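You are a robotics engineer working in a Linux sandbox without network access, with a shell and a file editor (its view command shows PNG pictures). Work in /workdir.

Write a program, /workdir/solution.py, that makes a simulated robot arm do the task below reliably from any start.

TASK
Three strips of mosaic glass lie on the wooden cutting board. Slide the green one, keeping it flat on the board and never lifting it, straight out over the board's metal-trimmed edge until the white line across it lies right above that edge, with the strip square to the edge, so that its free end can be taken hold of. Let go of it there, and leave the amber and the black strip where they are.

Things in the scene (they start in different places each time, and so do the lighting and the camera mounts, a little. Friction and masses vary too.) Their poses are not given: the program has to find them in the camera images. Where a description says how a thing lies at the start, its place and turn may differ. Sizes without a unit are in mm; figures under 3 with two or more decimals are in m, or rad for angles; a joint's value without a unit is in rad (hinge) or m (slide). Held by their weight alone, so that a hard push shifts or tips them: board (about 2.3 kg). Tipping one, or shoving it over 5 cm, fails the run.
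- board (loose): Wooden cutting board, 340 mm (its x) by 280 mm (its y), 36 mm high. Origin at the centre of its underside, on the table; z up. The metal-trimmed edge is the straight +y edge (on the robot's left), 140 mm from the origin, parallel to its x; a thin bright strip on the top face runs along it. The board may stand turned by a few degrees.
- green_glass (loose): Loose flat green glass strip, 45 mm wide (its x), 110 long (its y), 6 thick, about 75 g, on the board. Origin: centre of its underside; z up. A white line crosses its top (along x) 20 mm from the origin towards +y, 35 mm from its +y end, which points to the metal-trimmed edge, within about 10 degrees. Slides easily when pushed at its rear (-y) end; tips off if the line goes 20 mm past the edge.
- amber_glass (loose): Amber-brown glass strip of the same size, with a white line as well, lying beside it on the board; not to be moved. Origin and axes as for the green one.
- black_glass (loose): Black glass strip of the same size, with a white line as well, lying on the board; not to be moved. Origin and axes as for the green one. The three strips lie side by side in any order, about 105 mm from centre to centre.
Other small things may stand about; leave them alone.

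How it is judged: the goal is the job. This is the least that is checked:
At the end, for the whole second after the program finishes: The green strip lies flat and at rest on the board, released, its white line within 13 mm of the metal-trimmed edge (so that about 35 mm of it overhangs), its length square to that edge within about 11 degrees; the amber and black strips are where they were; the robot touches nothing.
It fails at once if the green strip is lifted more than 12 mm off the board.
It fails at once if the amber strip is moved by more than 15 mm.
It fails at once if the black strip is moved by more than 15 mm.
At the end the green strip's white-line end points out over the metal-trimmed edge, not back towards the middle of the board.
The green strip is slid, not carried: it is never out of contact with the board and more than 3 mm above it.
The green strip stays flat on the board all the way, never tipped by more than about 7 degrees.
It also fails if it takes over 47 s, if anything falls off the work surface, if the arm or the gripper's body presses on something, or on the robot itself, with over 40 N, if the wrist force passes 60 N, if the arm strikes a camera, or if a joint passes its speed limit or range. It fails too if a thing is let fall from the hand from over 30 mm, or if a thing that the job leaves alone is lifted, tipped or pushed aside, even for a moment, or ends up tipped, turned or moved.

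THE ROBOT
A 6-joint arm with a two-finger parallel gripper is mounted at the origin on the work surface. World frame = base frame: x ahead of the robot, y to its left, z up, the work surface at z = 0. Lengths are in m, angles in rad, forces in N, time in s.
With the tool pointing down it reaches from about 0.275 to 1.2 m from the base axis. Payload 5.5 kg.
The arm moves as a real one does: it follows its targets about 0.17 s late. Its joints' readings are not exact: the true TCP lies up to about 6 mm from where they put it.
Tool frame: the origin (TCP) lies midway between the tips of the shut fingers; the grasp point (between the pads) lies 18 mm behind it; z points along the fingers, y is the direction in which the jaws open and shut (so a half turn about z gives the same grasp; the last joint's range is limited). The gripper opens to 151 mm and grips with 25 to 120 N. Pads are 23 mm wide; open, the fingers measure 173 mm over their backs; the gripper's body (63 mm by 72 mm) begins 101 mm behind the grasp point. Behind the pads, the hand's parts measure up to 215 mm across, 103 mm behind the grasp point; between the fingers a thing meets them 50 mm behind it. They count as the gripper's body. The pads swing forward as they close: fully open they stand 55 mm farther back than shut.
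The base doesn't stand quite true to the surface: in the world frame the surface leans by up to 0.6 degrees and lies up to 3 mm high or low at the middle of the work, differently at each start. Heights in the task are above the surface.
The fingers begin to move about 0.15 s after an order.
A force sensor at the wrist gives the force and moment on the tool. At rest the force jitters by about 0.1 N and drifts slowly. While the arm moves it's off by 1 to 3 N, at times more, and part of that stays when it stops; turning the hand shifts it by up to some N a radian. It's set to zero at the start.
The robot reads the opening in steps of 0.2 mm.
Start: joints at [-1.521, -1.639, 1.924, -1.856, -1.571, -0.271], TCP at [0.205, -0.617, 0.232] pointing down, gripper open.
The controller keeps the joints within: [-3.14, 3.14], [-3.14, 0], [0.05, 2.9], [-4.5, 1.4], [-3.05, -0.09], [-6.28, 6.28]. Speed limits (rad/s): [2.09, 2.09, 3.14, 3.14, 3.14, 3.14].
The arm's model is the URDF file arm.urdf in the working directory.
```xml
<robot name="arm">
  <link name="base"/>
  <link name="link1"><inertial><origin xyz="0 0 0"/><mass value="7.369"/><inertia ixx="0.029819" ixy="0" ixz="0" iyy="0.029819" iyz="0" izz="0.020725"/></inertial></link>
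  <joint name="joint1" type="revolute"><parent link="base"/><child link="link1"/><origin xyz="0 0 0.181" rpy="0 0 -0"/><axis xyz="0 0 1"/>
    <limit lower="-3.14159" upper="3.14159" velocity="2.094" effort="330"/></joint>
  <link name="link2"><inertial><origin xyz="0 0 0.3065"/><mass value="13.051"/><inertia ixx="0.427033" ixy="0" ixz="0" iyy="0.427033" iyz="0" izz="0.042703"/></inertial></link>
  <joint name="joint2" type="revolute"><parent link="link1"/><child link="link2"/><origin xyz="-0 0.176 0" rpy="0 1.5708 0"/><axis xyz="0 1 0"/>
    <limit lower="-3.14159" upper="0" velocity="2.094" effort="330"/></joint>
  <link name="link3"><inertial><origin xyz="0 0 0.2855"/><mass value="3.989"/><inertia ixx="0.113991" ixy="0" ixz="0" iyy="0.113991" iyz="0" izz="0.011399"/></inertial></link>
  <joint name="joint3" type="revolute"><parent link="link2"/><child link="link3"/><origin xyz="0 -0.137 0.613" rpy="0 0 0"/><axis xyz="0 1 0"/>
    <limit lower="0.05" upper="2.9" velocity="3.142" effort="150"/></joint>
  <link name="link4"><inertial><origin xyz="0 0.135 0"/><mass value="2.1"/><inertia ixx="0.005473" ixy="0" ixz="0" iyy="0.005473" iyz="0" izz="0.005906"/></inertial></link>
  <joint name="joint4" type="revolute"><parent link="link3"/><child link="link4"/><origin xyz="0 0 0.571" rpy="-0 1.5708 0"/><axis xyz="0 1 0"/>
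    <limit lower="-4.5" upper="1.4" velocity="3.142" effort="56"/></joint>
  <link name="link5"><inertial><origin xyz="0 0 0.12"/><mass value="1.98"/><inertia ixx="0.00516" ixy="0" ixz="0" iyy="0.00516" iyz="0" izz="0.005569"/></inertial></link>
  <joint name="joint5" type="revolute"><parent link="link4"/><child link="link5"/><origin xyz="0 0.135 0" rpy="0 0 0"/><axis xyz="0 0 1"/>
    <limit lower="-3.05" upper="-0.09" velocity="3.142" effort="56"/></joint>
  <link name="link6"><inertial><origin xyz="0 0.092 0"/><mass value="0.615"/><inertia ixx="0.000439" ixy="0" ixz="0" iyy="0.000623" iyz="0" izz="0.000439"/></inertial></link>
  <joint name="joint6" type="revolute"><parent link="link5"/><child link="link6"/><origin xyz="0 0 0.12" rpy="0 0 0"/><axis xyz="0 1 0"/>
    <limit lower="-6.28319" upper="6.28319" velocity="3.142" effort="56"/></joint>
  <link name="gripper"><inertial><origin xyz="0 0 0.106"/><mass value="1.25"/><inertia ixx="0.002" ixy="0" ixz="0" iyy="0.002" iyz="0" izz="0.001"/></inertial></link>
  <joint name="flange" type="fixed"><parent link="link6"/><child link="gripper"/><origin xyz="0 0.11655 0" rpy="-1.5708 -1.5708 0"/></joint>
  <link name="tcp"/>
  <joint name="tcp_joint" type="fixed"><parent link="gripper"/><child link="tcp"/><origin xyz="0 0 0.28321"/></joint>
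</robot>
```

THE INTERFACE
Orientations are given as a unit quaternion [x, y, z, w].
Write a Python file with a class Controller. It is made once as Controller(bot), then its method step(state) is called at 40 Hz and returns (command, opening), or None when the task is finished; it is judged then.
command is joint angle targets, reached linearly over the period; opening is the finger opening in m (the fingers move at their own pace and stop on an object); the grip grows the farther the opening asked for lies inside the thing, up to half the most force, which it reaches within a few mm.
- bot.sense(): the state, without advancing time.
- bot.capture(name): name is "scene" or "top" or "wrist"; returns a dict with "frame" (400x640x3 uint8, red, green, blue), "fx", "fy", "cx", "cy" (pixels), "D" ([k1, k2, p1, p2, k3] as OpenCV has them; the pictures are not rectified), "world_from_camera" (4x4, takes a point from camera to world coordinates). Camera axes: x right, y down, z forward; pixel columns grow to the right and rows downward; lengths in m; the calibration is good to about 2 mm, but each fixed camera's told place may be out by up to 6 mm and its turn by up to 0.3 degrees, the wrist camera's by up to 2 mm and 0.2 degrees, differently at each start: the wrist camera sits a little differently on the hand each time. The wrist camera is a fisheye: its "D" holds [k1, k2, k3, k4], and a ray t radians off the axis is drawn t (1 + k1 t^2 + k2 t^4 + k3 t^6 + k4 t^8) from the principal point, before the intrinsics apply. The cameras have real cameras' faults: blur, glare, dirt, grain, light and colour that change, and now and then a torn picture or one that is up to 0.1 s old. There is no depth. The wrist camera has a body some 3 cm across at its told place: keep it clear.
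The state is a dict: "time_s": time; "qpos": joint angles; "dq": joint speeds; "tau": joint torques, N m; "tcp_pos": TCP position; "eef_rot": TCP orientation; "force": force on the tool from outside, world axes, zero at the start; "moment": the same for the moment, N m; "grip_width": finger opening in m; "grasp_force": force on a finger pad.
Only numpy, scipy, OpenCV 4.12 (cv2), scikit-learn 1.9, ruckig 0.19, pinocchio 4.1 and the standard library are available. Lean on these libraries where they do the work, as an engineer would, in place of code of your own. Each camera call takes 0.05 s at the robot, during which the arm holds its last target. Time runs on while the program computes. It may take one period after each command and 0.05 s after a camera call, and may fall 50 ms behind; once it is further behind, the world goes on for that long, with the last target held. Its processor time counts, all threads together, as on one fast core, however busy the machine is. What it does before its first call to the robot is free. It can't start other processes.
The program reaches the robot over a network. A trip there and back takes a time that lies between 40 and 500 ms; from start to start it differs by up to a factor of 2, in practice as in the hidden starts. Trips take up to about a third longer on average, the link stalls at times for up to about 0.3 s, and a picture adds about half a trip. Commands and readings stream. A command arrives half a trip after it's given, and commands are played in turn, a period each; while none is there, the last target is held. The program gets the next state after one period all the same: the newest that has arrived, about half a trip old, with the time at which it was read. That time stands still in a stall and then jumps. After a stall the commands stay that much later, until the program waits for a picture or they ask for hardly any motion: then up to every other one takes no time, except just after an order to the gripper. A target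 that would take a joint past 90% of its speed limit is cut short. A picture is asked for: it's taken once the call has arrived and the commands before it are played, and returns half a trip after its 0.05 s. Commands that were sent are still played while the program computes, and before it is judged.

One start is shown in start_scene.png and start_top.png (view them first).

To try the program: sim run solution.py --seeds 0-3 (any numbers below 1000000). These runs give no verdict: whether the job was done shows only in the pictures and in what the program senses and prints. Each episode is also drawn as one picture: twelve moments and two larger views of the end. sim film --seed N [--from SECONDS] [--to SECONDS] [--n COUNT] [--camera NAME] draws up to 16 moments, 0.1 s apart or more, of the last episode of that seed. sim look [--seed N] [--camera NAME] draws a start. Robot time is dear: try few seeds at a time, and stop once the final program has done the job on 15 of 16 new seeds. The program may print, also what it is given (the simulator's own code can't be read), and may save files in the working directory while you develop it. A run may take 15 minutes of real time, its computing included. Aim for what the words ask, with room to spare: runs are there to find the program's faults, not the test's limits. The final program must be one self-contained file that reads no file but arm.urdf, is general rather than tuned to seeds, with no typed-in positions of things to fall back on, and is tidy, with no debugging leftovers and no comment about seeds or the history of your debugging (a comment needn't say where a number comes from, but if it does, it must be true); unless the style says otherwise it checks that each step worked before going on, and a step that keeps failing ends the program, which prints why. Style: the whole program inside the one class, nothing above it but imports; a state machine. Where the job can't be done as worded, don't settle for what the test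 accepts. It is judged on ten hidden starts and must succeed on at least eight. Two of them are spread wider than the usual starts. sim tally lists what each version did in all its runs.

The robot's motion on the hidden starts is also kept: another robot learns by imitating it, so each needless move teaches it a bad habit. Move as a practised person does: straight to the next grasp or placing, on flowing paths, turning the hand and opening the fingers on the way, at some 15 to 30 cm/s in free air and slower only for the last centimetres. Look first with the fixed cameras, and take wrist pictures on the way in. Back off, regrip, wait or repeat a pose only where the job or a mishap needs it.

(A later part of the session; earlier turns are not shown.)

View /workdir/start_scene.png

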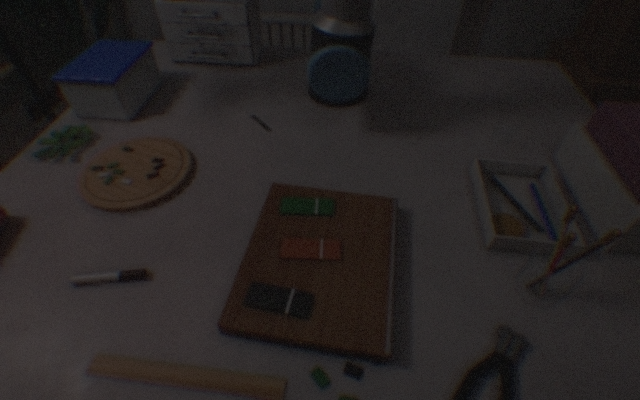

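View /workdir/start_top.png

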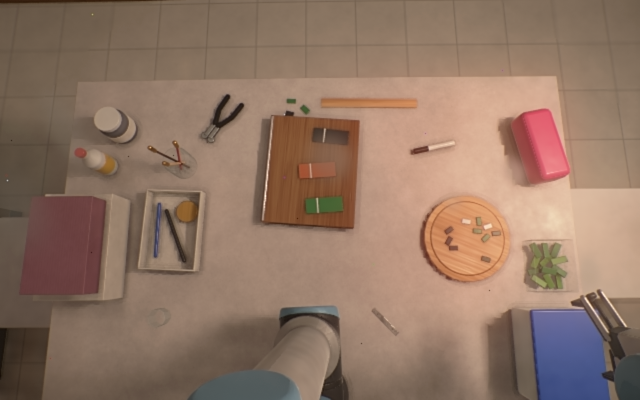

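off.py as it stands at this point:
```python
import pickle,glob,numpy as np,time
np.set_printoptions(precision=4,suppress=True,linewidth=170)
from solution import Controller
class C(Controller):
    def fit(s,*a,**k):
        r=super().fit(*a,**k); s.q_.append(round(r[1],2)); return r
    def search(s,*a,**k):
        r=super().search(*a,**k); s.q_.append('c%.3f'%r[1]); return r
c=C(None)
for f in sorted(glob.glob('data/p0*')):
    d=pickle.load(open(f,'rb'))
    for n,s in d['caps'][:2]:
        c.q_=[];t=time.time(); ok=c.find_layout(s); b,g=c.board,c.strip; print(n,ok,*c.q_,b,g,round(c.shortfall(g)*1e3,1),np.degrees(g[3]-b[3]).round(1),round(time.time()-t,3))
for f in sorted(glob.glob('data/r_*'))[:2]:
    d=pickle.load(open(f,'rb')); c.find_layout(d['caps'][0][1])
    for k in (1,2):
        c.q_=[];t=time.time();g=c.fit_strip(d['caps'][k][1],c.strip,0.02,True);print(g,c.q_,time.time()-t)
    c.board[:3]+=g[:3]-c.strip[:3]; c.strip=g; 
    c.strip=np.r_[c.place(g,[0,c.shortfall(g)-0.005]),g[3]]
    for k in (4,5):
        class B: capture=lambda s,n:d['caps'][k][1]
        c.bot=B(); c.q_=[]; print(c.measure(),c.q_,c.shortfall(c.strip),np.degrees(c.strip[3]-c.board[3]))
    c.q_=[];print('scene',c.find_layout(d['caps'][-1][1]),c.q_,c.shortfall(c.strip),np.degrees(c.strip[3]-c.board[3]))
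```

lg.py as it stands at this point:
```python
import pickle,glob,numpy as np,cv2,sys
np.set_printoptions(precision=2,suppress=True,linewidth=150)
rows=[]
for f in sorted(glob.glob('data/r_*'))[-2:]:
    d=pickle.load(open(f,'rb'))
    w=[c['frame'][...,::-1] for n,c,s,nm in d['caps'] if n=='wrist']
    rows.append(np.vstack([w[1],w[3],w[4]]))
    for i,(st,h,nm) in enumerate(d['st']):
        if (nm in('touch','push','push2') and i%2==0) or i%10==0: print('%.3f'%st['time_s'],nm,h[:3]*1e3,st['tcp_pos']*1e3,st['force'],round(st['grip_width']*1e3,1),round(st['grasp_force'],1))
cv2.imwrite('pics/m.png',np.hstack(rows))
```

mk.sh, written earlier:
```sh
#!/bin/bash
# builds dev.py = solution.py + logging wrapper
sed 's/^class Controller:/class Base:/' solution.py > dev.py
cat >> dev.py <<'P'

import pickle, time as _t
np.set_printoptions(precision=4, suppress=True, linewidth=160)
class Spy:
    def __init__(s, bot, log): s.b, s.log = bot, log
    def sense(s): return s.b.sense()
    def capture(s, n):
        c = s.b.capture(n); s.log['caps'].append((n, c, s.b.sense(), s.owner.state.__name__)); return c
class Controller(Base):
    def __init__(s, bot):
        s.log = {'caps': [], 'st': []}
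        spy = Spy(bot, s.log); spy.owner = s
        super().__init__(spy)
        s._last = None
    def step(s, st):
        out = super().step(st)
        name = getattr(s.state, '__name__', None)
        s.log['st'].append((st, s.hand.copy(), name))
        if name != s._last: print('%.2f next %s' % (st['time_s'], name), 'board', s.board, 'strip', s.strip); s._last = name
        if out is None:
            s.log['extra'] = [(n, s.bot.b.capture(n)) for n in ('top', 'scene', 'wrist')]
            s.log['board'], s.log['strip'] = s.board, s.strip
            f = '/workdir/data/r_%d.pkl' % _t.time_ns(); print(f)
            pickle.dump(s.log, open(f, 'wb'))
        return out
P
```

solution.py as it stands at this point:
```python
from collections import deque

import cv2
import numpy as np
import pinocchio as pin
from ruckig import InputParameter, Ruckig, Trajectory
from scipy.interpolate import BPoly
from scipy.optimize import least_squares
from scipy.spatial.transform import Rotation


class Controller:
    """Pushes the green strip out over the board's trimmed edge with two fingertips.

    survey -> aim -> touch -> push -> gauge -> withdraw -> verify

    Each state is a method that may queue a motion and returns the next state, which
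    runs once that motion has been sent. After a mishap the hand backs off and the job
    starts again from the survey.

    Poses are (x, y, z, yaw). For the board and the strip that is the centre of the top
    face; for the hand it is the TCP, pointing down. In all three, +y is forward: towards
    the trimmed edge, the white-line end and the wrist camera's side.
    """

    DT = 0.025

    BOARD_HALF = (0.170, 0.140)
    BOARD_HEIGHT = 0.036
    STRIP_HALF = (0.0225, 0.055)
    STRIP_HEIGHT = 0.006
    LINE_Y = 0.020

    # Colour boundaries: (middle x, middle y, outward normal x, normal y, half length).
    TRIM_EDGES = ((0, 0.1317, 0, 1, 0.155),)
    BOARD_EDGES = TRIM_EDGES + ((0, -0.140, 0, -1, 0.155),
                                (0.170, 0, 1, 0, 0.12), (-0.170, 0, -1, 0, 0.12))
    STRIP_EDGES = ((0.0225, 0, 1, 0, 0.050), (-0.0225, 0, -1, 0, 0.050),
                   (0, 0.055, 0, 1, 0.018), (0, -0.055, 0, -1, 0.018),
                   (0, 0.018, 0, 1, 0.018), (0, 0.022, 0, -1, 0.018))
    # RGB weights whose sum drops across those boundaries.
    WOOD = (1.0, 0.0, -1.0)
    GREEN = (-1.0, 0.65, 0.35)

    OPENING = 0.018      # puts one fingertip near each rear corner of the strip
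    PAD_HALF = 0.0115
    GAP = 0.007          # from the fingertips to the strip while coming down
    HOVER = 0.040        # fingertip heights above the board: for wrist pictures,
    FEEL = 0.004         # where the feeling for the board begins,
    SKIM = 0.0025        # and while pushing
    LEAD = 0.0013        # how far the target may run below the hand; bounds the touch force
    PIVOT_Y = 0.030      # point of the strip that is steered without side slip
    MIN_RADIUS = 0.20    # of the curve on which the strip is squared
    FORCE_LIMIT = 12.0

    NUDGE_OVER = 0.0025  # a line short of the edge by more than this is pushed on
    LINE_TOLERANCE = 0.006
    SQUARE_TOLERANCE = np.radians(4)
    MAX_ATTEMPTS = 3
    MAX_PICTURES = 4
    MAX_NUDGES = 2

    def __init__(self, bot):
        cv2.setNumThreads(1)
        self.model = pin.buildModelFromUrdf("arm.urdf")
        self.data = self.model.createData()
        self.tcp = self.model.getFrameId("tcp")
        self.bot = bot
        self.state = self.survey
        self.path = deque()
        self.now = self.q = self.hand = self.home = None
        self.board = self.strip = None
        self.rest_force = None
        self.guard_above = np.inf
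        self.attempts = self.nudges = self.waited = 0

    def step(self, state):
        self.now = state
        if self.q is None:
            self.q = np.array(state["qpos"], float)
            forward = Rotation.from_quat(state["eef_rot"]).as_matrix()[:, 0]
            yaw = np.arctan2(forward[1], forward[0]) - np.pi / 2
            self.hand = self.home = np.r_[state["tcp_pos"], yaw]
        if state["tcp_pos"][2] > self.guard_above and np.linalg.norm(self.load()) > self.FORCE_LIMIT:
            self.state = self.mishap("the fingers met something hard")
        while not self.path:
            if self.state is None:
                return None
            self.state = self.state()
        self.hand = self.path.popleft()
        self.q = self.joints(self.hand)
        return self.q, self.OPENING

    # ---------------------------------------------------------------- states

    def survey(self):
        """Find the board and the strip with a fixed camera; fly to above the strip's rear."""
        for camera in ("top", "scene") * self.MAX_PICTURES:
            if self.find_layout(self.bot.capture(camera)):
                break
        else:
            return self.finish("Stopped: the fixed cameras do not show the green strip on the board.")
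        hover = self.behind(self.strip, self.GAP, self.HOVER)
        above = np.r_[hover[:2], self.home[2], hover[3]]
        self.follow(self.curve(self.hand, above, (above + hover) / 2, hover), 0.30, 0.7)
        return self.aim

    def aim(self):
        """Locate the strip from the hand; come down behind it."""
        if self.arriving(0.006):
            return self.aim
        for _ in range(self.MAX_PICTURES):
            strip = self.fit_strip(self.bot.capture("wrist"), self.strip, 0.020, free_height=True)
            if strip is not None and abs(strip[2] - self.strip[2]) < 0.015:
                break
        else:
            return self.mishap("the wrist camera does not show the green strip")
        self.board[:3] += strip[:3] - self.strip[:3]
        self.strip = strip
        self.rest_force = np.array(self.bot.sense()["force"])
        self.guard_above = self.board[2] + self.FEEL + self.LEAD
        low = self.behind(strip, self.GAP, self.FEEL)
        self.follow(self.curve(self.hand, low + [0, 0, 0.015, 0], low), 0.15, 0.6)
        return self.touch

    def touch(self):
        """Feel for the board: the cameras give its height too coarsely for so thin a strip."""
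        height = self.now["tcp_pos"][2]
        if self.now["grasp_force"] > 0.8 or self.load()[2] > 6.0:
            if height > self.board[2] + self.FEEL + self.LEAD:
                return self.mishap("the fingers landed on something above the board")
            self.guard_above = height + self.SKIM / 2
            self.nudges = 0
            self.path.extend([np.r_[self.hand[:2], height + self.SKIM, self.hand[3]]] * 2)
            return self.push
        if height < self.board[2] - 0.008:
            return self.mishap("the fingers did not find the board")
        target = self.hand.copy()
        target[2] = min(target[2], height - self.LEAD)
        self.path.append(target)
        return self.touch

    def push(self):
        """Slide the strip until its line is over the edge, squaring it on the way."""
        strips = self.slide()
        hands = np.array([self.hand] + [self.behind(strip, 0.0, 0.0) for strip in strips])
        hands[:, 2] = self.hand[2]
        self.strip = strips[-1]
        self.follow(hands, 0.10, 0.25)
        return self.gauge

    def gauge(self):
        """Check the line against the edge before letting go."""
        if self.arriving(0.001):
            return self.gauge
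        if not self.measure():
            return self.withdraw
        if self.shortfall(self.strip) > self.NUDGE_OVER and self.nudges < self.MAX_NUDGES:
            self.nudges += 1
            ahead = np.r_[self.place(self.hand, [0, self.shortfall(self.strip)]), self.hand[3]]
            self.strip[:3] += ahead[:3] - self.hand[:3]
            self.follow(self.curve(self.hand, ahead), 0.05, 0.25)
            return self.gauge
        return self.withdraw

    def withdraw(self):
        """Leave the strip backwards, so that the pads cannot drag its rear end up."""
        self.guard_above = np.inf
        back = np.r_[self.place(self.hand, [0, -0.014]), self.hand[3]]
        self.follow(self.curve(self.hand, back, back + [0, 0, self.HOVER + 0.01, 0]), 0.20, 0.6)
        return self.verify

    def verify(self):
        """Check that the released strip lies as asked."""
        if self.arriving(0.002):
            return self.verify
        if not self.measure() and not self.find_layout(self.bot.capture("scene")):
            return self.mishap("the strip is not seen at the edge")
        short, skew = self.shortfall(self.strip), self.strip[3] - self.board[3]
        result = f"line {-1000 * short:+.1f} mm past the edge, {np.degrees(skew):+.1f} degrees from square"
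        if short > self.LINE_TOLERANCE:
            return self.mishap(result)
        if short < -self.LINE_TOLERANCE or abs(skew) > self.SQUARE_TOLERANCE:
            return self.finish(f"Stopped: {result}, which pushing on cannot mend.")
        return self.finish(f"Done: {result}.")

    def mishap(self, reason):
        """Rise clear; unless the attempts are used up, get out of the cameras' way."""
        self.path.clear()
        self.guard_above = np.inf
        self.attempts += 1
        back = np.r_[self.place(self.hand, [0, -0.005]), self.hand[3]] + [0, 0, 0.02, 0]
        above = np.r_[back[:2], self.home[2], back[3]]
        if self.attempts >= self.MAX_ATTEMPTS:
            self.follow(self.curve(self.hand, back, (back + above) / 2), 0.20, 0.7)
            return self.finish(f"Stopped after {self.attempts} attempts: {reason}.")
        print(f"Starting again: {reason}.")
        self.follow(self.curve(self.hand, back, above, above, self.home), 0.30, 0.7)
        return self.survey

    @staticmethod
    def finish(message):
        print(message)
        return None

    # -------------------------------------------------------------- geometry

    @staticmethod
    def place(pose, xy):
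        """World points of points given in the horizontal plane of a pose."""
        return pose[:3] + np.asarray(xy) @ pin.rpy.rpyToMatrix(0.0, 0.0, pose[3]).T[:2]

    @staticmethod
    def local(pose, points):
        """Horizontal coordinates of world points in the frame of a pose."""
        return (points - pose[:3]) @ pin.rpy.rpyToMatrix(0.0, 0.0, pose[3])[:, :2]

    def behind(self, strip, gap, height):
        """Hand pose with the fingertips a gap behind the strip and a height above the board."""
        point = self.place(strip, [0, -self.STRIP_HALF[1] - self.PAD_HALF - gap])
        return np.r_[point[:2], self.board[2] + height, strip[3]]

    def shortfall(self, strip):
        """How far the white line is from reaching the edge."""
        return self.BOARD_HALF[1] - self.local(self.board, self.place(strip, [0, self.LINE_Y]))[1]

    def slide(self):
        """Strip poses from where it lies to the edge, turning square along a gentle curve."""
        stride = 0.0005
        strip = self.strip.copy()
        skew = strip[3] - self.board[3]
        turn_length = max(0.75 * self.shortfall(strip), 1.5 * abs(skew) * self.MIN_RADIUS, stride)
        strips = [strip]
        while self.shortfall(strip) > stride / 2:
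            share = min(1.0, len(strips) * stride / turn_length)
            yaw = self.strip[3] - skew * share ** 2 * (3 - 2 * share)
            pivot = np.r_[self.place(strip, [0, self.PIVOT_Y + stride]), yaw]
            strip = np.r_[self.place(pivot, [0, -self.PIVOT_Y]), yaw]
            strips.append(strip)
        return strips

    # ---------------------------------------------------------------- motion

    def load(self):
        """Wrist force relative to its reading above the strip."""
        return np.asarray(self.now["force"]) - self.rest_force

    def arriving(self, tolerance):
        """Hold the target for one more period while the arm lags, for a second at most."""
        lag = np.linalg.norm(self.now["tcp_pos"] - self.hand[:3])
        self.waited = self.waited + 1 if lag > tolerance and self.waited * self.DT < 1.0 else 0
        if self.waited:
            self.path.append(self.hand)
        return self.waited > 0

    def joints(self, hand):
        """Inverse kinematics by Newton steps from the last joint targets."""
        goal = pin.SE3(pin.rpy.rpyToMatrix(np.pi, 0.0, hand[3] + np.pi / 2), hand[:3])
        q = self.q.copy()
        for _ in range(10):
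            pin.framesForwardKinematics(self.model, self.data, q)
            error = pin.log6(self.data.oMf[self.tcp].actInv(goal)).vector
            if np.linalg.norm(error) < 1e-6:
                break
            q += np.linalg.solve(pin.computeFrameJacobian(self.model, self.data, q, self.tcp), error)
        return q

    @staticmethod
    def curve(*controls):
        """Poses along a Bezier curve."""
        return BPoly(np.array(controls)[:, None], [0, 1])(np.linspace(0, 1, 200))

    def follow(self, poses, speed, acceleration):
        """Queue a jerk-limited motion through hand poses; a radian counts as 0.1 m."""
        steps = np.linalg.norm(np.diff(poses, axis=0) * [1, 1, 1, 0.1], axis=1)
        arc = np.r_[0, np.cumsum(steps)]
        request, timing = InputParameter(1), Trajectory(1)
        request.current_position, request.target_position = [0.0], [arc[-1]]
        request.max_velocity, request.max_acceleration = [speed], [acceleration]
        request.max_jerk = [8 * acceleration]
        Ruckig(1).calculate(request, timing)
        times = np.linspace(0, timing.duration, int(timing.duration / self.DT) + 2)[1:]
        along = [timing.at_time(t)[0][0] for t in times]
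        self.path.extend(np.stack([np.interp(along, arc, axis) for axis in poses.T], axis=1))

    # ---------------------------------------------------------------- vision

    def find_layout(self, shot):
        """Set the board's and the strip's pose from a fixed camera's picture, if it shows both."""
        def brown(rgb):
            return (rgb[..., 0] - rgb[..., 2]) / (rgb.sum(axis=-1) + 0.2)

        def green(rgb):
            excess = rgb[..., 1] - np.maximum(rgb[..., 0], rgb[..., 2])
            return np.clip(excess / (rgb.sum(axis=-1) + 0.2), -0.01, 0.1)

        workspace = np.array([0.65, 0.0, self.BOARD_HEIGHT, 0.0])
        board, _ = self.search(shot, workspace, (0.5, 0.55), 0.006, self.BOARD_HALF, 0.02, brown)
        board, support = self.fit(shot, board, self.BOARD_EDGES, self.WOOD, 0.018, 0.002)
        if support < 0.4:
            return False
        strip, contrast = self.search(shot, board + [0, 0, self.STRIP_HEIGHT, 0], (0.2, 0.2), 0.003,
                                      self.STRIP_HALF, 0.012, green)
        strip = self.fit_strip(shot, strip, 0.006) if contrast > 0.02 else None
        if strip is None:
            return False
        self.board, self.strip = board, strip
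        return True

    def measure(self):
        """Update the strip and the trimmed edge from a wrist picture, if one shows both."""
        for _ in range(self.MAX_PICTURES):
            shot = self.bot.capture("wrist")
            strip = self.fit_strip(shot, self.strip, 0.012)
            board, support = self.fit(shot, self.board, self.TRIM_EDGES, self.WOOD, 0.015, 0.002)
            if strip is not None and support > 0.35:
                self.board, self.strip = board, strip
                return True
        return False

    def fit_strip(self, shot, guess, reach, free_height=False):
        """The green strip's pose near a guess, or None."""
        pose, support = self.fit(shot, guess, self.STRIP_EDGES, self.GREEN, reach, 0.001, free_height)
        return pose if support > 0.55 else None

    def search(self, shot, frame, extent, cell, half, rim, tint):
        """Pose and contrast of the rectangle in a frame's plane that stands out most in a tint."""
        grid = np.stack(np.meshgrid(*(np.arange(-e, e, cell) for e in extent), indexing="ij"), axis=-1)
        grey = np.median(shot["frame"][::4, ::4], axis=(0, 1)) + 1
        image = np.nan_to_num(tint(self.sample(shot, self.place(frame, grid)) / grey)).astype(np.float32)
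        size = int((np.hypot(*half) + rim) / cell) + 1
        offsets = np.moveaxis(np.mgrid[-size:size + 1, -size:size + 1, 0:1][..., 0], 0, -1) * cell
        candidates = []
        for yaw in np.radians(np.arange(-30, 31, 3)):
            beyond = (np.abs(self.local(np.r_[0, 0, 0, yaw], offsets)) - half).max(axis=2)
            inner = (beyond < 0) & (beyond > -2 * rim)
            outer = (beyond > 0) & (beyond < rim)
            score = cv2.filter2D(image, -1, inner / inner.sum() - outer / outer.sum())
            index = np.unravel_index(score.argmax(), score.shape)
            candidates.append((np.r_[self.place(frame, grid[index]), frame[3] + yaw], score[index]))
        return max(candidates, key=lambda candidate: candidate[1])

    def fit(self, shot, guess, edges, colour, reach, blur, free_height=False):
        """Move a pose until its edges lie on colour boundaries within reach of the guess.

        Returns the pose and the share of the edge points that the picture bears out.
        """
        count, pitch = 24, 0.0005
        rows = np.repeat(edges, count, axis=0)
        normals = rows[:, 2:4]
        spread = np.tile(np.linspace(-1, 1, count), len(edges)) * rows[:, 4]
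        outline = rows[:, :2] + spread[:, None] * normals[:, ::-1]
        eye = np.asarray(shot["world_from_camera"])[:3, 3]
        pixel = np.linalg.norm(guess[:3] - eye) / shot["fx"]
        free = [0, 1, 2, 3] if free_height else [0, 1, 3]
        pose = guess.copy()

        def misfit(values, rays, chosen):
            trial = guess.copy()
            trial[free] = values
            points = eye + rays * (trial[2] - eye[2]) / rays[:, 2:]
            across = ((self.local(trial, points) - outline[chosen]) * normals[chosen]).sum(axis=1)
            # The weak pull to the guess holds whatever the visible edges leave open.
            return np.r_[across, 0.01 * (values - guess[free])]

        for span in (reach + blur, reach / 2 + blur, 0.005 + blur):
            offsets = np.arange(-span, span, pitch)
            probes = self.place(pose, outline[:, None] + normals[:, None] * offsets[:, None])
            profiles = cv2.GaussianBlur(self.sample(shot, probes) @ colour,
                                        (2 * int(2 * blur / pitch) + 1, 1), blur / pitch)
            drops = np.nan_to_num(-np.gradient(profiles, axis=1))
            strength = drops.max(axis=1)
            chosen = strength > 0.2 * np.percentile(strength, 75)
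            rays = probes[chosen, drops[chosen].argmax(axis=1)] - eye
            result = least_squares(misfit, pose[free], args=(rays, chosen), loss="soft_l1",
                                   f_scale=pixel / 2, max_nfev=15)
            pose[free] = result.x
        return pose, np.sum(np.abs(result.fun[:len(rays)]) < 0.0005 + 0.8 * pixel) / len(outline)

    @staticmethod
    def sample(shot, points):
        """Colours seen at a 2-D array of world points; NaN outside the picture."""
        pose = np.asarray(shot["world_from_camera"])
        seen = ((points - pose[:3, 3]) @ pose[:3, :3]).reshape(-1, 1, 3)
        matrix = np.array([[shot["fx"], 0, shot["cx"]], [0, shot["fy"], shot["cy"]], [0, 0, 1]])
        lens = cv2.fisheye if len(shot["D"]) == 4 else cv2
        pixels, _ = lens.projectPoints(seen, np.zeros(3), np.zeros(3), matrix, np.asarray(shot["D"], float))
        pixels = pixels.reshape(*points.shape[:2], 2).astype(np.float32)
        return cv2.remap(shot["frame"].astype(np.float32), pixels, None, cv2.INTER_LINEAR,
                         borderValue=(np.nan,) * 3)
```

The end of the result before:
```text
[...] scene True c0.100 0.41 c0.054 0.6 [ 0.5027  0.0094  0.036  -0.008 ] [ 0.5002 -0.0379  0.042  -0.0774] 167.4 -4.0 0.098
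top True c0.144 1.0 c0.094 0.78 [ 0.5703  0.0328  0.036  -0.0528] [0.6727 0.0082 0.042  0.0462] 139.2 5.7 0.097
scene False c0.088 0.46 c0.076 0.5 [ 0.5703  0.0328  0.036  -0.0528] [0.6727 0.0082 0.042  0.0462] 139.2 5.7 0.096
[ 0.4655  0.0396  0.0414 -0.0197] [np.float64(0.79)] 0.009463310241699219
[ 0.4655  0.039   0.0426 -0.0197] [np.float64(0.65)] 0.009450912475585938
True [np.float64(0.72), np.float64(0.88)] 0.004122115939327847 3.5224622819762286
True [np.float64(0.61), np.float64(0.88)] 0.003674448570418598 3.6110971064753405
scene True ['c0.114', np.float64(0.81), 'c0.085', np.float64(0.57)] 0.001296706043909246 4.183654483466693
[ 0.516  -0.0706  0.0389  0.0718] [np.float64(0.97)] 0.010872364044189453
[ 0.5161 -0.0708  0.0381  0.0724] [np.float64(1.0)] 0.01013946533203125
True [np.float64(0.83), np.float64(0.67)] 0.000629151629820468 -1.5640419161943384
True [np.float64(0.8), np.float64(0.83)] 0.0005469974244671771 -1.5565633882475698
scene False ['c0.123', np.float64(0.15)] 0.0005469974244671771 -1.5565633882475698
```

```bash
cd /workdir; python3 - <<'E'
s=open('solution.py').read()
s=s.replace("""    BOARD_EDGES = TRIM_EDGES + ((0, -0.140, 0, -1, 0.155),
                                (0.170, 0, 1, 0, 0.12), (-0.170, 0, -1, 0, 0.12))
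""","""    BOARD_EDGES = TRIM_EDGES + ((0, -0.140, 0, -1, 0.155),)
""")
s=s.replace("< 0.0005 + 0.8 * pixel)","< 0.001 + 0.8 * pixel)").replace("support > 0.55","support > 0.5")
open('solution.py','w').write(s)
E
cat >> off.py <<'E'
rng=np.random.default_rng(0)
for f in sorted(glob.glob('data/r_*'))[:2]:
    d=pickle.load(open(f,'rb')); c.q_=[]
    for i in range(30):
        g=d['strip']+[rng.choice([-1,1])*rng.uniform(.05,.11),rng.uniform(-.03,.03),0,0]
        c.fit_strip(d['caps'][1][1],g,0.02,True)
    print('false',np.sort(c.q_)[-8:]); c.q_=[];e=[]
    for i in range(60):
        g=d['strip']+rng.uniform(-1,1,4)*[.018,.018,.008,.04]
        r=c.fit_strip(d['caps'][1][1],g,0.02,True); e.append(np.abs(r-d['strip']) if r is not None else np.ones(4))
    print('true',np.sort(c.q_)[:8],np.max(e,0))
E
OMP_NUM_THREADS=1 python3 off.py | sed 's/np.float64//g'; ./mk.sh; sim run dev.py --seeds 2-5
```

```text
top True c0.154 1.0 c0.097 0.91 [ 0.6179 -0.0334  0.036   0.0909] [ 0.5126 -0.0647  0.042   0.0611] 141.6 -1.7 0.099
scene False c0.124 0.0 [ 0.6179 -0.0334  0.036   0.0909] [ 0.5126 -0.0647  0.042   0.0611] 141.6 -1.7 0.059
top True c0.191 1.0 c0.098 0.98 [ 0.5645 -0.1295  0.036  -0.0817] [ 0.5654 -0.1305  0.042  -0.2205] 121.1 -8.0 0.091
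scene True c0.159 0.54 c0.096 0.76 [ 0.5762 -0.1221  0.036  -0.0902] [ 0.5645 -0.1262  0.042  -0.2135] 125.3 -7.1 0.088
top True c0.132 1.0 c0.092 0.78 [ 0.4686  0.0137  0.036  -0.0983] [ 0.4708  0.0381  0.042  -0.0369] 95.5 3.5 0.09
scene True c0.125 0.96 c0.091 0.78 [ 0.4681  0.0092  0.036  -0.1018] [ 0.4549  0.0364  0.042  -0.0236] 94.3 4.5 0.09
top True c0.136 1.0 c0.096 0.87 [ 0.4679 -0.0287  0.036   0.015 ] [ 0.5716 -0.0335  0.042  -0.0818] 126.4 -5.5 0.09
scene True c0.127 0.58 c0.095 0.76 [ 0.4859 -0.0221  0.036   0.0221] [ 0.5774 -0.0288  0.042  -0.0777] 128.8 -5.7 0.088
top True c0.134 1.0 c0.096 0.9 [ 0.5641 -0.0443  0.036  -0.0469] [ 0.5638 -0.0144  0.042  -0.1861] 90.3 -8.0 0.091
scene True c0.147 0.58 c0.094 0.71 [ 0.582  -0.0461  0.036  -0.0383] [ 0.5689 -0.0161  0.042  -0.1761] 90.6 -7.9 0.091
top True c0.156 1.0 c0.099 0.9 [ 0.6726  0.0622  0.036  -0.0912] [ 0.5703  0.046   0.042  -0.1849] 145.5 -5.4 0.09
scene True c0.095 0.58 c0.050 0.75 [ 0.678   0.062   0.036  -0.0776] [ 0.5685  0.0469  0.042  -0.1838] 143.7 -6.1 0.092
top True c0.190 1.0 c0.095 0.9 [ 0.498   0.0088  0.036  -0.0217] [ 0.4968 -0.0401  0.042  -0.0692] 169.0 -2.7 0.09
scene False c0.100 0.0 [ 0.498   0.0088  0.036  -0.0217] [ 0.4968 -0.0401  0.042  -0.0692] 169.0 -2.7 0.059
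top True c0.144 1.0 c0.094 0.91 [ 0.5704  0.0328  0.036  -0.0542] [0.6728 0.0083 0.042  0.0476] 139.0 5.8 0.09
scene True c0.088 0.73 c0.076 0.64 [ 0.5763  0.0363  0.036  -0.0665] [0.6719 0.0118 0.042  0.0595] 138.3 7.2 0.092
[ 0.4655  0.0396  0.0414 -0.0199] [(0.82)] 0.008111238479614258
[ 0.4655  0.039   0.0426 -0.0196] [(0.81)] 0.008329391479492188
True [(0.82), (0.88)] 0.004123919664096337 3.5166934271171773
True [(0.81), (0.88)] 0.0036517625006849685 3.583911367320915
scene True ['c0.114', (0.83), 'c0.086', (0.68)] 0.0012108846545959284 4.2433620055514
[ 0.516  -0.0706  0.039   0.0717] [(1.0)] 0.00851583480834961
[ 0.5161 -0.0708  0.0381  0.0727] [(1.0)] 0.008600473403930664
True [(0.83), (0.67)] 0.0005020086893165743 -1.5704214821332405
True [(0.82), (0.83)] 0.0005930837225860963 -1.544314971350309
scene True ['c0.123', (0.65), 'c0.073', (0.78)] 0.003922266763060456 -1.3164752756019704
false [0.6  0.6  0.61 0.65 0.68 0.7  0.75 0.79]
true [0.82 0.82 0.82 0.82 0.82 0.82 0.82 0.82] [0.0001 0.001  0.0007 0.004 ]
false [0.49 0.49 0.49 0.51 0.51 0.67 0.67 0.67]
true [1. 1. 1. 1. 1. 1. 1. 1.] [0.0001 0.0004 0.0011 0.0042]
seed 2: ran (10.37 s, 0.12 s of it while the program computed)
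  peaks (forces smoothed over 0.04 s; joint_speed as a share of its limit): {'wrist_N': 19.07, 'joint_speed': 0.29}
  printed:
    0.00 next aim board [ 0.5645 -0.1295  0.036  -0.0817] strip [ 0.5654 -0.1305  0.042  -0.2205]
    3.11 next touch board [ 0.559  -0.1276  0.0312 -0.0817] strip [ 0.5598 -0.1286  0.0372 -0.2087]
    5.28 next push board [ 0.559  -0.1276  0.0312 -0.0817] strip [ 0.5598 -0.1286  0.0372 -0.2087]
    5.33 next gauge board [ 0.559  -0.1276  0.0312 -0.0817] strip [ 0.5793 -0.0088  0.0372 -0.0817]
    7.36 next verify board [ 0.5589 -0.1288  0.0312 -0.0758] strip [ 0.5791 -0.0089  0.0372 -0.0842]
    Done: line +1.1 mm past the edge, -0.5 degrees from square.
    8.45 next None board [ 0.5589 -0.1288  0.0312 -0.0757] strip [ 0.5791 -0.0088  0.0372 -0.0838]
    /workdir/data/r_1799213293859219559.pkl
seed 3: ran (11.99 s, 0.12 s of it while the program computed)
  peaks (forces smoothed over 0.04 s; joint_speed as a share of its limit): {'wrist_N': 17.8, 'joint_speed': 0.27}
  printed:
    0.00 next aim board [ 0.4679 -0.0287  0.036   0.015 ] strip [ 0.5716 -0.0335  0.042  -0.0818]
    3.49 next touch board [ 0.467  -0.021   0.0321  0.015 ] strip [ 0.5706 -0.0258  0.0381 -0.0802]
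    6.38 next push board [ 0.467  -0.021   0.0321  0.015 ] strip [ 0.5706 -0.0258  0.0381 -0.0802]
    6.42 next gauge board [ 0.467  -0.021   0.0321  0.015 ] strip [0.5761 0.1005 0.0381 0.015 ]
    8.58 next verify board [ 0.467  -0.0222  0.0321  0.0231] strip [0.5763 0.1021 0.0381 0.0115]
    Done: line +2.1 mm past the edge, -0.6 degrees from square.
    9.78 next None board [ 0.467  -0.0227  0.0321  0.0234] strip [0.5763 0.1021 0.0381 0.0137]
    /workdir/data/r_1799213294848097960.pkl
seed 4: ran (11.47 s, 0.12 s of it while the program computed)
  peaks (forces smoothed over 0.04 s; joint_speed as a share of its limit): {'wrist_N': 18.55, 'joint_speed': 0.28}
  printed:
    0.00 next aim board [ 0.6726  0.0622  0.036  -0.0912] strip [ 0.5703  0.046   0.042  -0.1849]
    3.68 next touch board [ 0.6759  0.0674  0.0331 -0.0912] strip [ 0.5737  0.0512  0.0391 -0.1722]
    5.67 next push board [ 0.6759  0.0674  0.0331 -0.0912] strip [ 0.5737  0.0512  0.0391 -0.1722]
    5.72 next gauge board [ 0.6759  0.0674  0.0331 -0.0912] strip [ 0.5938  0.1952  0.0391 -0.0912]
    8.01 next verify board [ 0.676   0.0683  0.0331 -0.0735] strip [ 0.5938  0.1971  0.0391 -0.0898]
    Done: line +2.7 mm past the edge, -0.7 degrees from square.
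    9.22 next None board [ 0.676   0.0679  0.0331 -0.0754] strip [ 0.5938  0.1971  0.0391 -0.0878]
    /workdir/data/r_1799213295738303287.pkl
seed 5: ran (10.72 s, 0.12 s of it while the program computed)
  peaks (forces smoothed over 0.04 s; joint_speed as a share of its limit): {'wrist_N': 18.75, 'joint_speed': 0.26}
  printed:
    0.00 next aim board [ 0.5641 -0.0443  0.036  -0.0469] strip [ 0.5638 -0.0144  0.042  -0.1861]
    3.48 next touch board [ 0.5666 -0.0389  0.0317 -0.0469] strip [ 0.5663 -0.009   0.0377 -0.1717]
    5.78 next push board [ 0.5666 -0.0389  0.0317 -0.0469] strip [ 0.5663 -0.009   0.0377 -0.1717]
    5.84 next gauge board [ 0.5666 -0.0389  0.0317 -0.0469] strip [ 0.5785  0.0806  0.0377 -0.0469]
    7.56 next verify board [ 0.5666 -0.0399  0.0317 -0.0368] strip [ 0.5783  0.0835  0.0377 -0.0473]
    Done: line +4.1 mm past the edge, -0.6 degrees from square.
    8.69 next None board [ 0.5665 -0.0401  0.0317 -0.0386] strip [ 0.5784  0.0836  0.0377 -0.0489]
    /workdir/data/r_1799213294510995260.pkl
seed 2 drawn, picture: /workdir/pics/film_14_2.png
seed 3 drawn, picture: /workdir/pics/film_14_3.png
seed 4 drawn, picture: /workdir/pics/film_14_4.png
seed 5 drawn, picture: /workdir/pics/film_14_5.png
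4 run
```

```bash
cd /workdir; cat > lg.py <<'E'
import pickle,glob,numpy as np,cv2,sys
np.set_printoptions(precision=2,suppress=True,linewidth=170)
from solution import Controller
c=Controller(None); N=int(sys.argv[1]); ims=[]
for f in sorted(glob.glob('data/r_*'))[-N:]:
    d=pickle.load(open(f,'rb')); S=d['st']
    print(f[-10:],[(n[0],nm,round(s['time_s'],2)) for n,_,s,nm in d['caps']])
    k=[i for i,x in enumerate(S) if x[2]=='push'][0]
    hand=[h for s,h,nm in S if nm=='gauge'][-1]
    lv=S[k][0]['tcp_pos'][2]
    _,shot,st,_=[x for x in d['caps'] if x[3]=='gauge'][0]
    g,q=c.fit(shot,d['strip'],c.STRIP_EDGES,c.GREEN,0.012,0.001)
    F=np.array([s['force'] for s,h,nm in S[k+16:] if nm=='gauge'])-S[k-5][0]['force']
    print('   touch-est %.1f'%((lv-d['board'][2])*1e3),'strip in hand',c.local(hand,g[:3])*1e3,'%.1f q %.2f'%(np.degrees(g[3]-hand[3]),q),'maxF',np.abs(F).max(0),'pad',max(s['grasp_force'] for s,h,nm in S[k+16:]))
    ims.append(np.hstack([cv2.resize([x for x in d['caps'] if x[3]==nm][-1][1]['frame'][...,::-1],None,fx=.75,fy=.75) for nm in('aim','gauge','verify')]))
    if len(sys.argv)>2:
        for s,h,nm in S[k-70:k+25:3]: print('%.2f'%s['time_s'],nm,h[:3]*1e3,s['tcp_pos']*1e3,s['force'],round(s['grasp_force'],2))
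cv2.imwrite('pics/m.png',np.vstack(ims))
E
python3 lg.py 4; python3 lg.py 1 v; python3 lg.py 4 >/dev/null
```

View /workdir/pics/m.png

```text
219559.pkl [('t', 'survey', 0.11), ('w', 'aim', 3.26), ('w', 'gauge', 7.53), ('w', 'verify', 8.6)]
   touch-est -0.9 strip in hand [-0.13 66.34] -0.1 q 0.83 maxF [0.78 1.25 0.7 ] pad 0.15835983759131977
995260.pkl [('t', 'survey', 0.14), ('w', 'aim', 3.66), ('w', 'gauge', 7.72), ('w', 'verify', 8.88)]
   touch-est -0.8 strip in hand [-0.31 69.36] -0.0 q 0.81 maxF [0.85 1.   1.01] pad 0.12323790342419372
097960.pkl [('t', 'survey', 0.16), ('w', 'aim', 3.73), ('w', 'gauge', 8.81), ('w', 'verify', 10.0)]
   touch-est -2.5 strip in hand [ 0.22 68.1 ] -0.2 q 0.83 maxF [0.68 1.8  0.88] pad 0.14930769620946194
303287.pkl [('t', 'survey', 0.15), ('w', 'aim', 3.91), ('w', 'gauge', 8.24), ('w', 'verify', 9.46)]
   touch-est 2.2 strip in hand [-0.13 68.24] 0.1 q 0.80 maxF [0.89 0.98 0.82] pad 0.06770933713141858
303287.pkl [('t', 'survey', 0.15), ('w', 'aim', 3.91), ('w', 'gauge', 8.24), ('w', 'verify', 9.46)]
   touch-est 2.2 strip in hand [-0.13 68.24] 0.1 q 0.80 maxF [0.89 0.98 0.82] pad 0.06770933713141858
3.68 touch [556.82 -26.2   75.99] [556.42 -26.47  80.91] [ 5.16  2.01 -0.94] 0.0
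3.97 touch [556.95 -26.06  75.3 ] [556.79 -26.22  76.18] [ 5.21  2.11 -0.01] 0.0
3.97 touch [557.47 -25.46  72.31] [556.79 -26.22  76.18] [ 5.21  2.11 -0.01] 0.0
3.97 touch [558.44 -24.33  66.32] [556.79 -26.22  76.18] [ 5.21  2.11 -0.01] 0.0
4.22 touch [559.59 -23.01  58.21] [556.82 -26.21  76.  ] [5.3  2.06 0.15] 0.0
4.29 touch [560.51 -21.94  49.72] [556.81 -26.2   75.99] [5.27 2.01 0.08] 0.0
4.36 touch [560.98 -21.39  42.68] [556.86 -26.19  75.91] [5.19 2.02 0.33] 0.0
4.43 touch [561.11 -21.24  38.55] [557.08 -26.05  75.18] [5.31 1.81 0.69] 0.0
4.52 touch [561.12 -21.23  37.22] [557.69 -25.53  72.43] [5.04 2.04 0.8 ] 0.0
4.58 touch [561.12 -21.23  37.13] [558.4  -24.78  68.13] [5.18 2.42 0.29] 0.0
4.66 touch [561.12 -21.23  37.13] [559.33 -23.72  61.57] [5.96 2.19 0.12] 0.0
4.74 touch [561.12 -21.23  37.13] [560.13 -22.6   53.26] [5.79 1.98 0.21] 0.0
4.81 touch [561.12 -21.23  37.13] [560.52 -21.95  47.23] [ 5.5   1.63 -0.11] 0.0
4.89 touch [561.12 -21.23  37.13] [560.73 -21.48  41.83] [ 5.61  2.47 -0.6 ] 0.0
4.96 touch [561.12 -21.23  37.13] [560.82 -21.32  39.37] [ 4.97  2.   -0.43] 0.0
5.03 touch [561.12 -21.23  36.74] [560.91 -21.25  38.04] [ 5.22  2.3  -0.36] 0.0
5.12 touch [561.12 -21.23  36.17] [561.02 -21.23  37.47] [ 5.22  2.14 -0.28] 0.0
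5.19 touch [561.12 -21.23  35.97] [561.07 -21.23  37.27] [ 5.25  2.21 -0.1 ] 0.0
5.26 touch [561.12 -21.23  35.79] [561.12 -21.25  37.09] [5.31 1.99 0.16] 0.0
5.33 touch [561.12 -21.23  35.41] [561.12 -21.25  36.71] [5.4  1.99 0.1 ] 0.0
5.42 touch [561.12 -21.23  35.01] [561.11 -21.23  36.31] [5.28 2.3  0.  ] 0.0
5.48 touch [561.12 -21.23  34.79] [561.12 -21.24  36.09] [5.37 2.17 0.06] 0.0
5.57 touch [561.12 -21.23  34.46] [561.12 -21.23  35.76] [5.36 2.26 0.17] 0.0
5.64 touch [561.12 -21.23  34.11] [561.11 -21.22  35.41] [5.27 2.35 0.33] 0.19
5.72 gauge [561.12 -21.23  37.82] [561.24 -21.27  35.28] [ 0.6   3.81 11.79] 5.81
5.78 gauge [561.17 -20.91  37.82] [561.33 -21.31  35.24] [-2.42  4.76 17.8 ] 8.83
5.84 gauge [561.41 -19.56  37.82] [561.49 -21.42  35.27] [-0.64  3.35 15.53] 7.87
5.92 gauge [561.88 -16.84  37.82] [561.17 -21.27  35.92] [ 4.96  2.02 -0.19] 0.0
6.01 gauge [562.59 -12.77  37.82] [561.18 -21.13  37.04] [ 5.23  1.73 -0.06] 0.0
6.09 gauge [563.63  -7.35  37.82] [561.33 -20.48  37.54] [ 5.41  1.78 -0.15] 0.0
6.17 gauge [565.02  -0.72  37.82] [561.57 -18.93  37.71] [ 5.23  1.51 -0.38] 0.0
6.23 gauge [566.66   6.46  37.82] [561.96 -16.59  37.76] [5.21 1.44 0.16] 0.0
```

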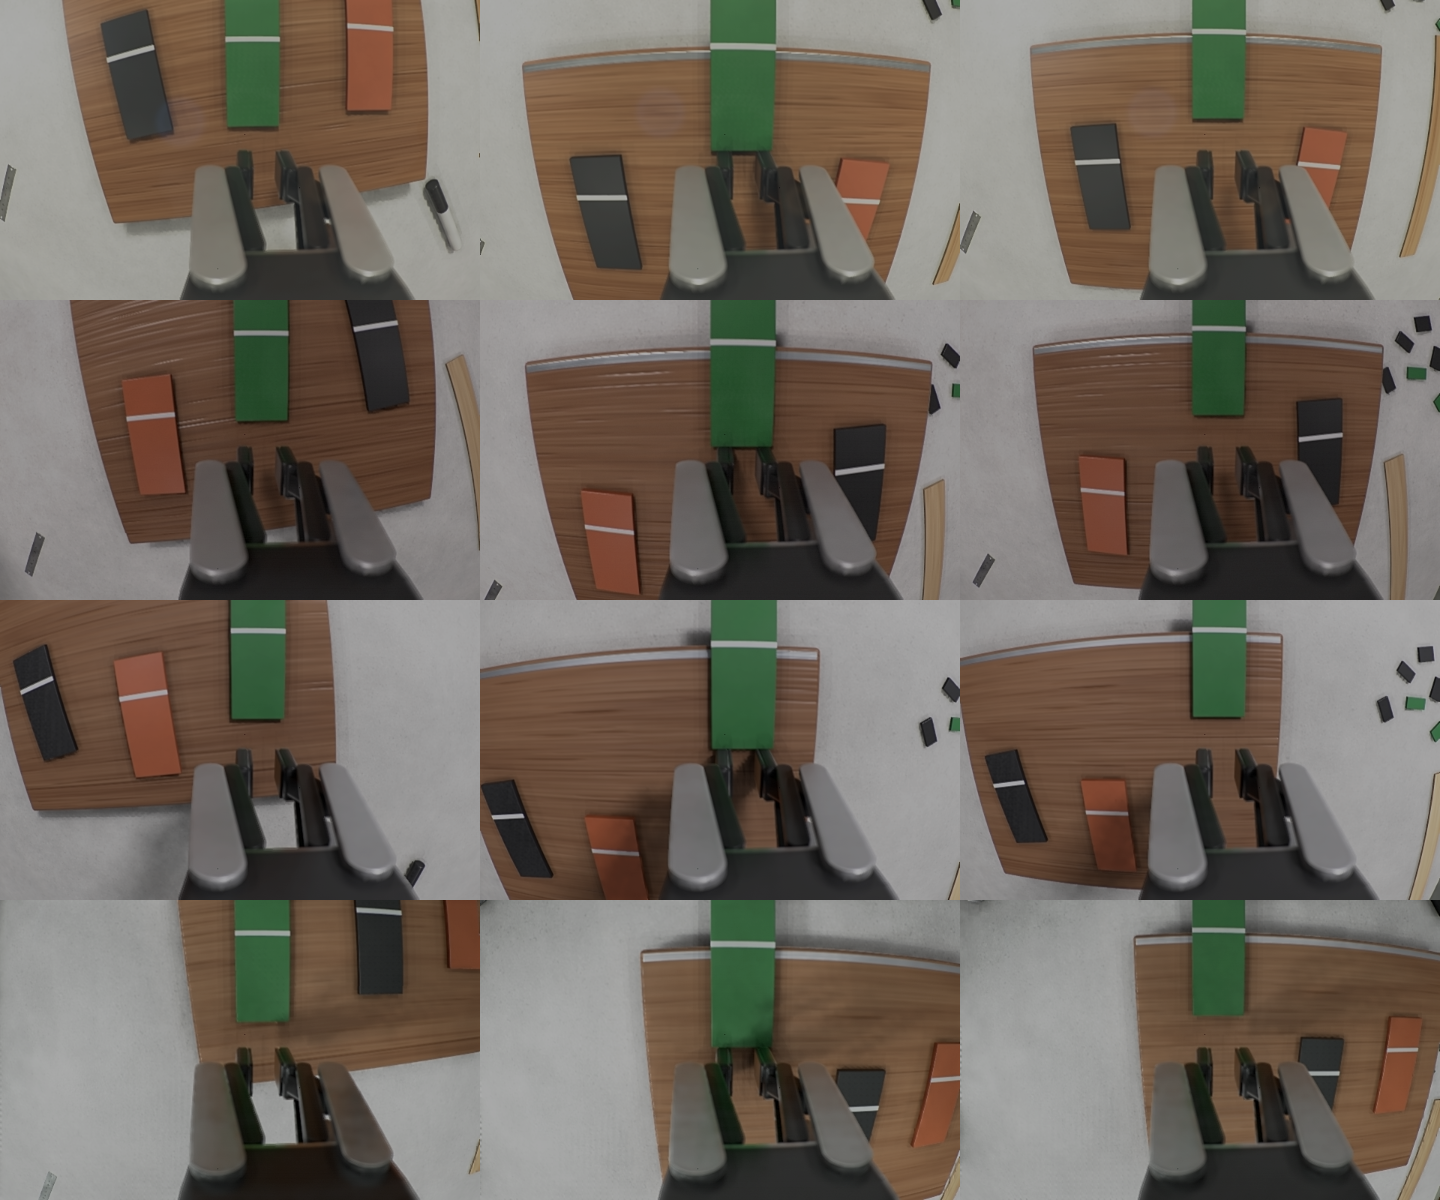

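```bash
cd /workdir; python3 - <<'E'
s=open('solution.py').read()
s=s.replace("    PAD_HALF = 0.0115\n","    PAD_HALF = 0.0125    # from the TCP to the fingertips' pushing faces\n")
s=s.replace("LEAD = 0.0013 ","LEAD = 0.0015 ")
s=s.replace("    FORCE_LIMIT = 12.0\n","    STOP_SHORT = 0.0015  # a push that ends short can be mended, one that goes too far cannot\n    FORCE_LIMIT = 12.0\n")
s=s.replace("self.shortfall(strip) > stride / 2:","self.shortfall(strip) > self.STOP_SHORT:")
s=s.replace("NUDGE_OVER = 0.0025 ","NUDGE_OVER = 0.003  ")
open('solution.py','w').write(s)
E
./mk.sh
cp dev.py f1.py; cat >> f1.py <<'E'
Controller.SKIM=0.0048; Controller.STOP_SHORT=0.008
E
cp dev.py f2.py; cat >> f2.py <<'E'
Controller.SKIM=property(lambda s:[0.010,-0.0001,0.0025][s.attempts])
E
sim run f1.py --seeds 6; sim run f2.py --seeds 7
```

```text
seed 6: ran (12.61 s, 0.1 s of it while the program computed)
  peaks (forces smoothed over 0.04 s; joint_speed as a share of its limit): {'wrist_N': 19.47, 'joint_speed': 0.3}
  printed:
    0.00 next aim board [ 0.498   0.0088  0.036  -0.0217] strip [ 0.4968 -0.0401  0.042  -0.0692]
    3.50 next touch board [ 0.5004  0.0148  0.0365 -0.0217] strip [ 0.4992 -0.0342  0.0425 -0.0678]
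    5.83 next push board [ 0.5004  0.0148  0.0365 -0.0217] strip [ 0.4992 -0.0342  0.0425 -0.0678]
    5.88 next gauge board [ 0.5004  0.0148  0.0365 -0.0217] strip [ 0.507   0.1271  0.0425 -0.0217]
    9.15 next verify board [ 0.5003  0.013   0.0365 -0.0136] strip [ 0.5081  0.1329  0.0425 -0.0299]
    Done: line +0.4 mm past the edge, -0.9 degrees from square.
    10.33 next None board [ 0.5003  0.0129  0.0365 -0.0145] strip [ 0.508   0.1331  0.0425 -0.0306]
    /workdir/data/r_1799213352070764369.pkl
seed 6 drawn, picture: /workdir/pics/film_15_6.png
1 run
seed 7: ran (37.79 s, 0.37 s of it while the program computed)
  peaks (forces smoothed over 0.04 s; joint_speed as a share of its limit): {'wrist_N': 21.58, 'joint_speed': 0.27}
  printed:
    0.00 next aim board [ 0.5704  0.0328  0.036  -0.0542] strip [0.6728 0.0083 0.042  0.0476]
    3.87 next touch board [ 0.5706  0.0386  0.0355 -0.0542] strip [0.673  0.0141 0.0415 0.0491]
    6.32 next push board [ 0.5706  0.0386  0.0355 -0.0542] strip [0.673  0.0141 0.0415 0.0491]
    6.36 next gauge board [ 0.5706  0.0386  0.0355 -0.0542] strip [ 0.672   0.152   0.0415 -0.0542]
    8.57 next verify board [ 0.5706  0.0386  0.0355 -0.0542] strip [ 0.672   0.152   0.0415 -0.0542]
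    Starting again: the strip is not seen at the edge.
    10.29 next survey board [ 0.5706  0.0386  0.0355 -0.0542] strip [ 0.672   0.152   0.0415 -0.0542]
    15.03 next aim board [ 0.5704  0.0328  0.036  -0.0548] strip [0.673  0.0084 0.042  0.0422]
    19.05 next touch board [ 0.5704  0.0385  0.0347 -0.0548] strip [0.6731 0.0141 0.0407 0.0497]
    21.35 next push board [ 0.5704  0.0385  0.0347 -0.0548] strip [0.6731 0.0141 0.0407 0.0497]
    21.41 next gauge board [ 0.5704  0.0385  0.0347 -0.0548] strip [ 0.672   0.152   0.0407 -0.0548]
    Starting again: the fingers met something hard.
    22.98 next survey board [ 0.5704  0.0385  0.0347 -0.0548] strip [ 0.672   0.152   0.0407 -0.0548]
    26.81 next aim board [0.57   0.046  0.036  0.0134] strip [ 0.6688  0.1296  0.042  -0.0195]
    30.93 next touch board [0.5696 0.0519 0.0359 0.0134] strip [ 0.6684  0.1355  0.0419 -0.017 ]
    33.29 next push board [0.5696 0.0519 0.0359 0.0134] strip [ 0.6684  0.1355  0.0419 -0.017 ]
    33.33 next gauge board [0.5696 0.0519 0.0359 0.0134] strip [0.6692 0.172  0.0419 0.0134]
    34.52 next verify board [0.5696 0.0503 0.0359 0.0155] strip [0.6692 0.1724 0.0419 0.0138]
    Done: line +0.9 mm past the edge, -0.1 degrees from square.
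    35.67 next None board [0.5696 0.0499 0.0359 0.0162] strip [0.6692 0.1724 0.0419 0.014 ]
    /workdir/data/r_1799213380144676396.pkl
seed 7 drawn, picture: /workdir/pics/film_16_7.png
1 run
```

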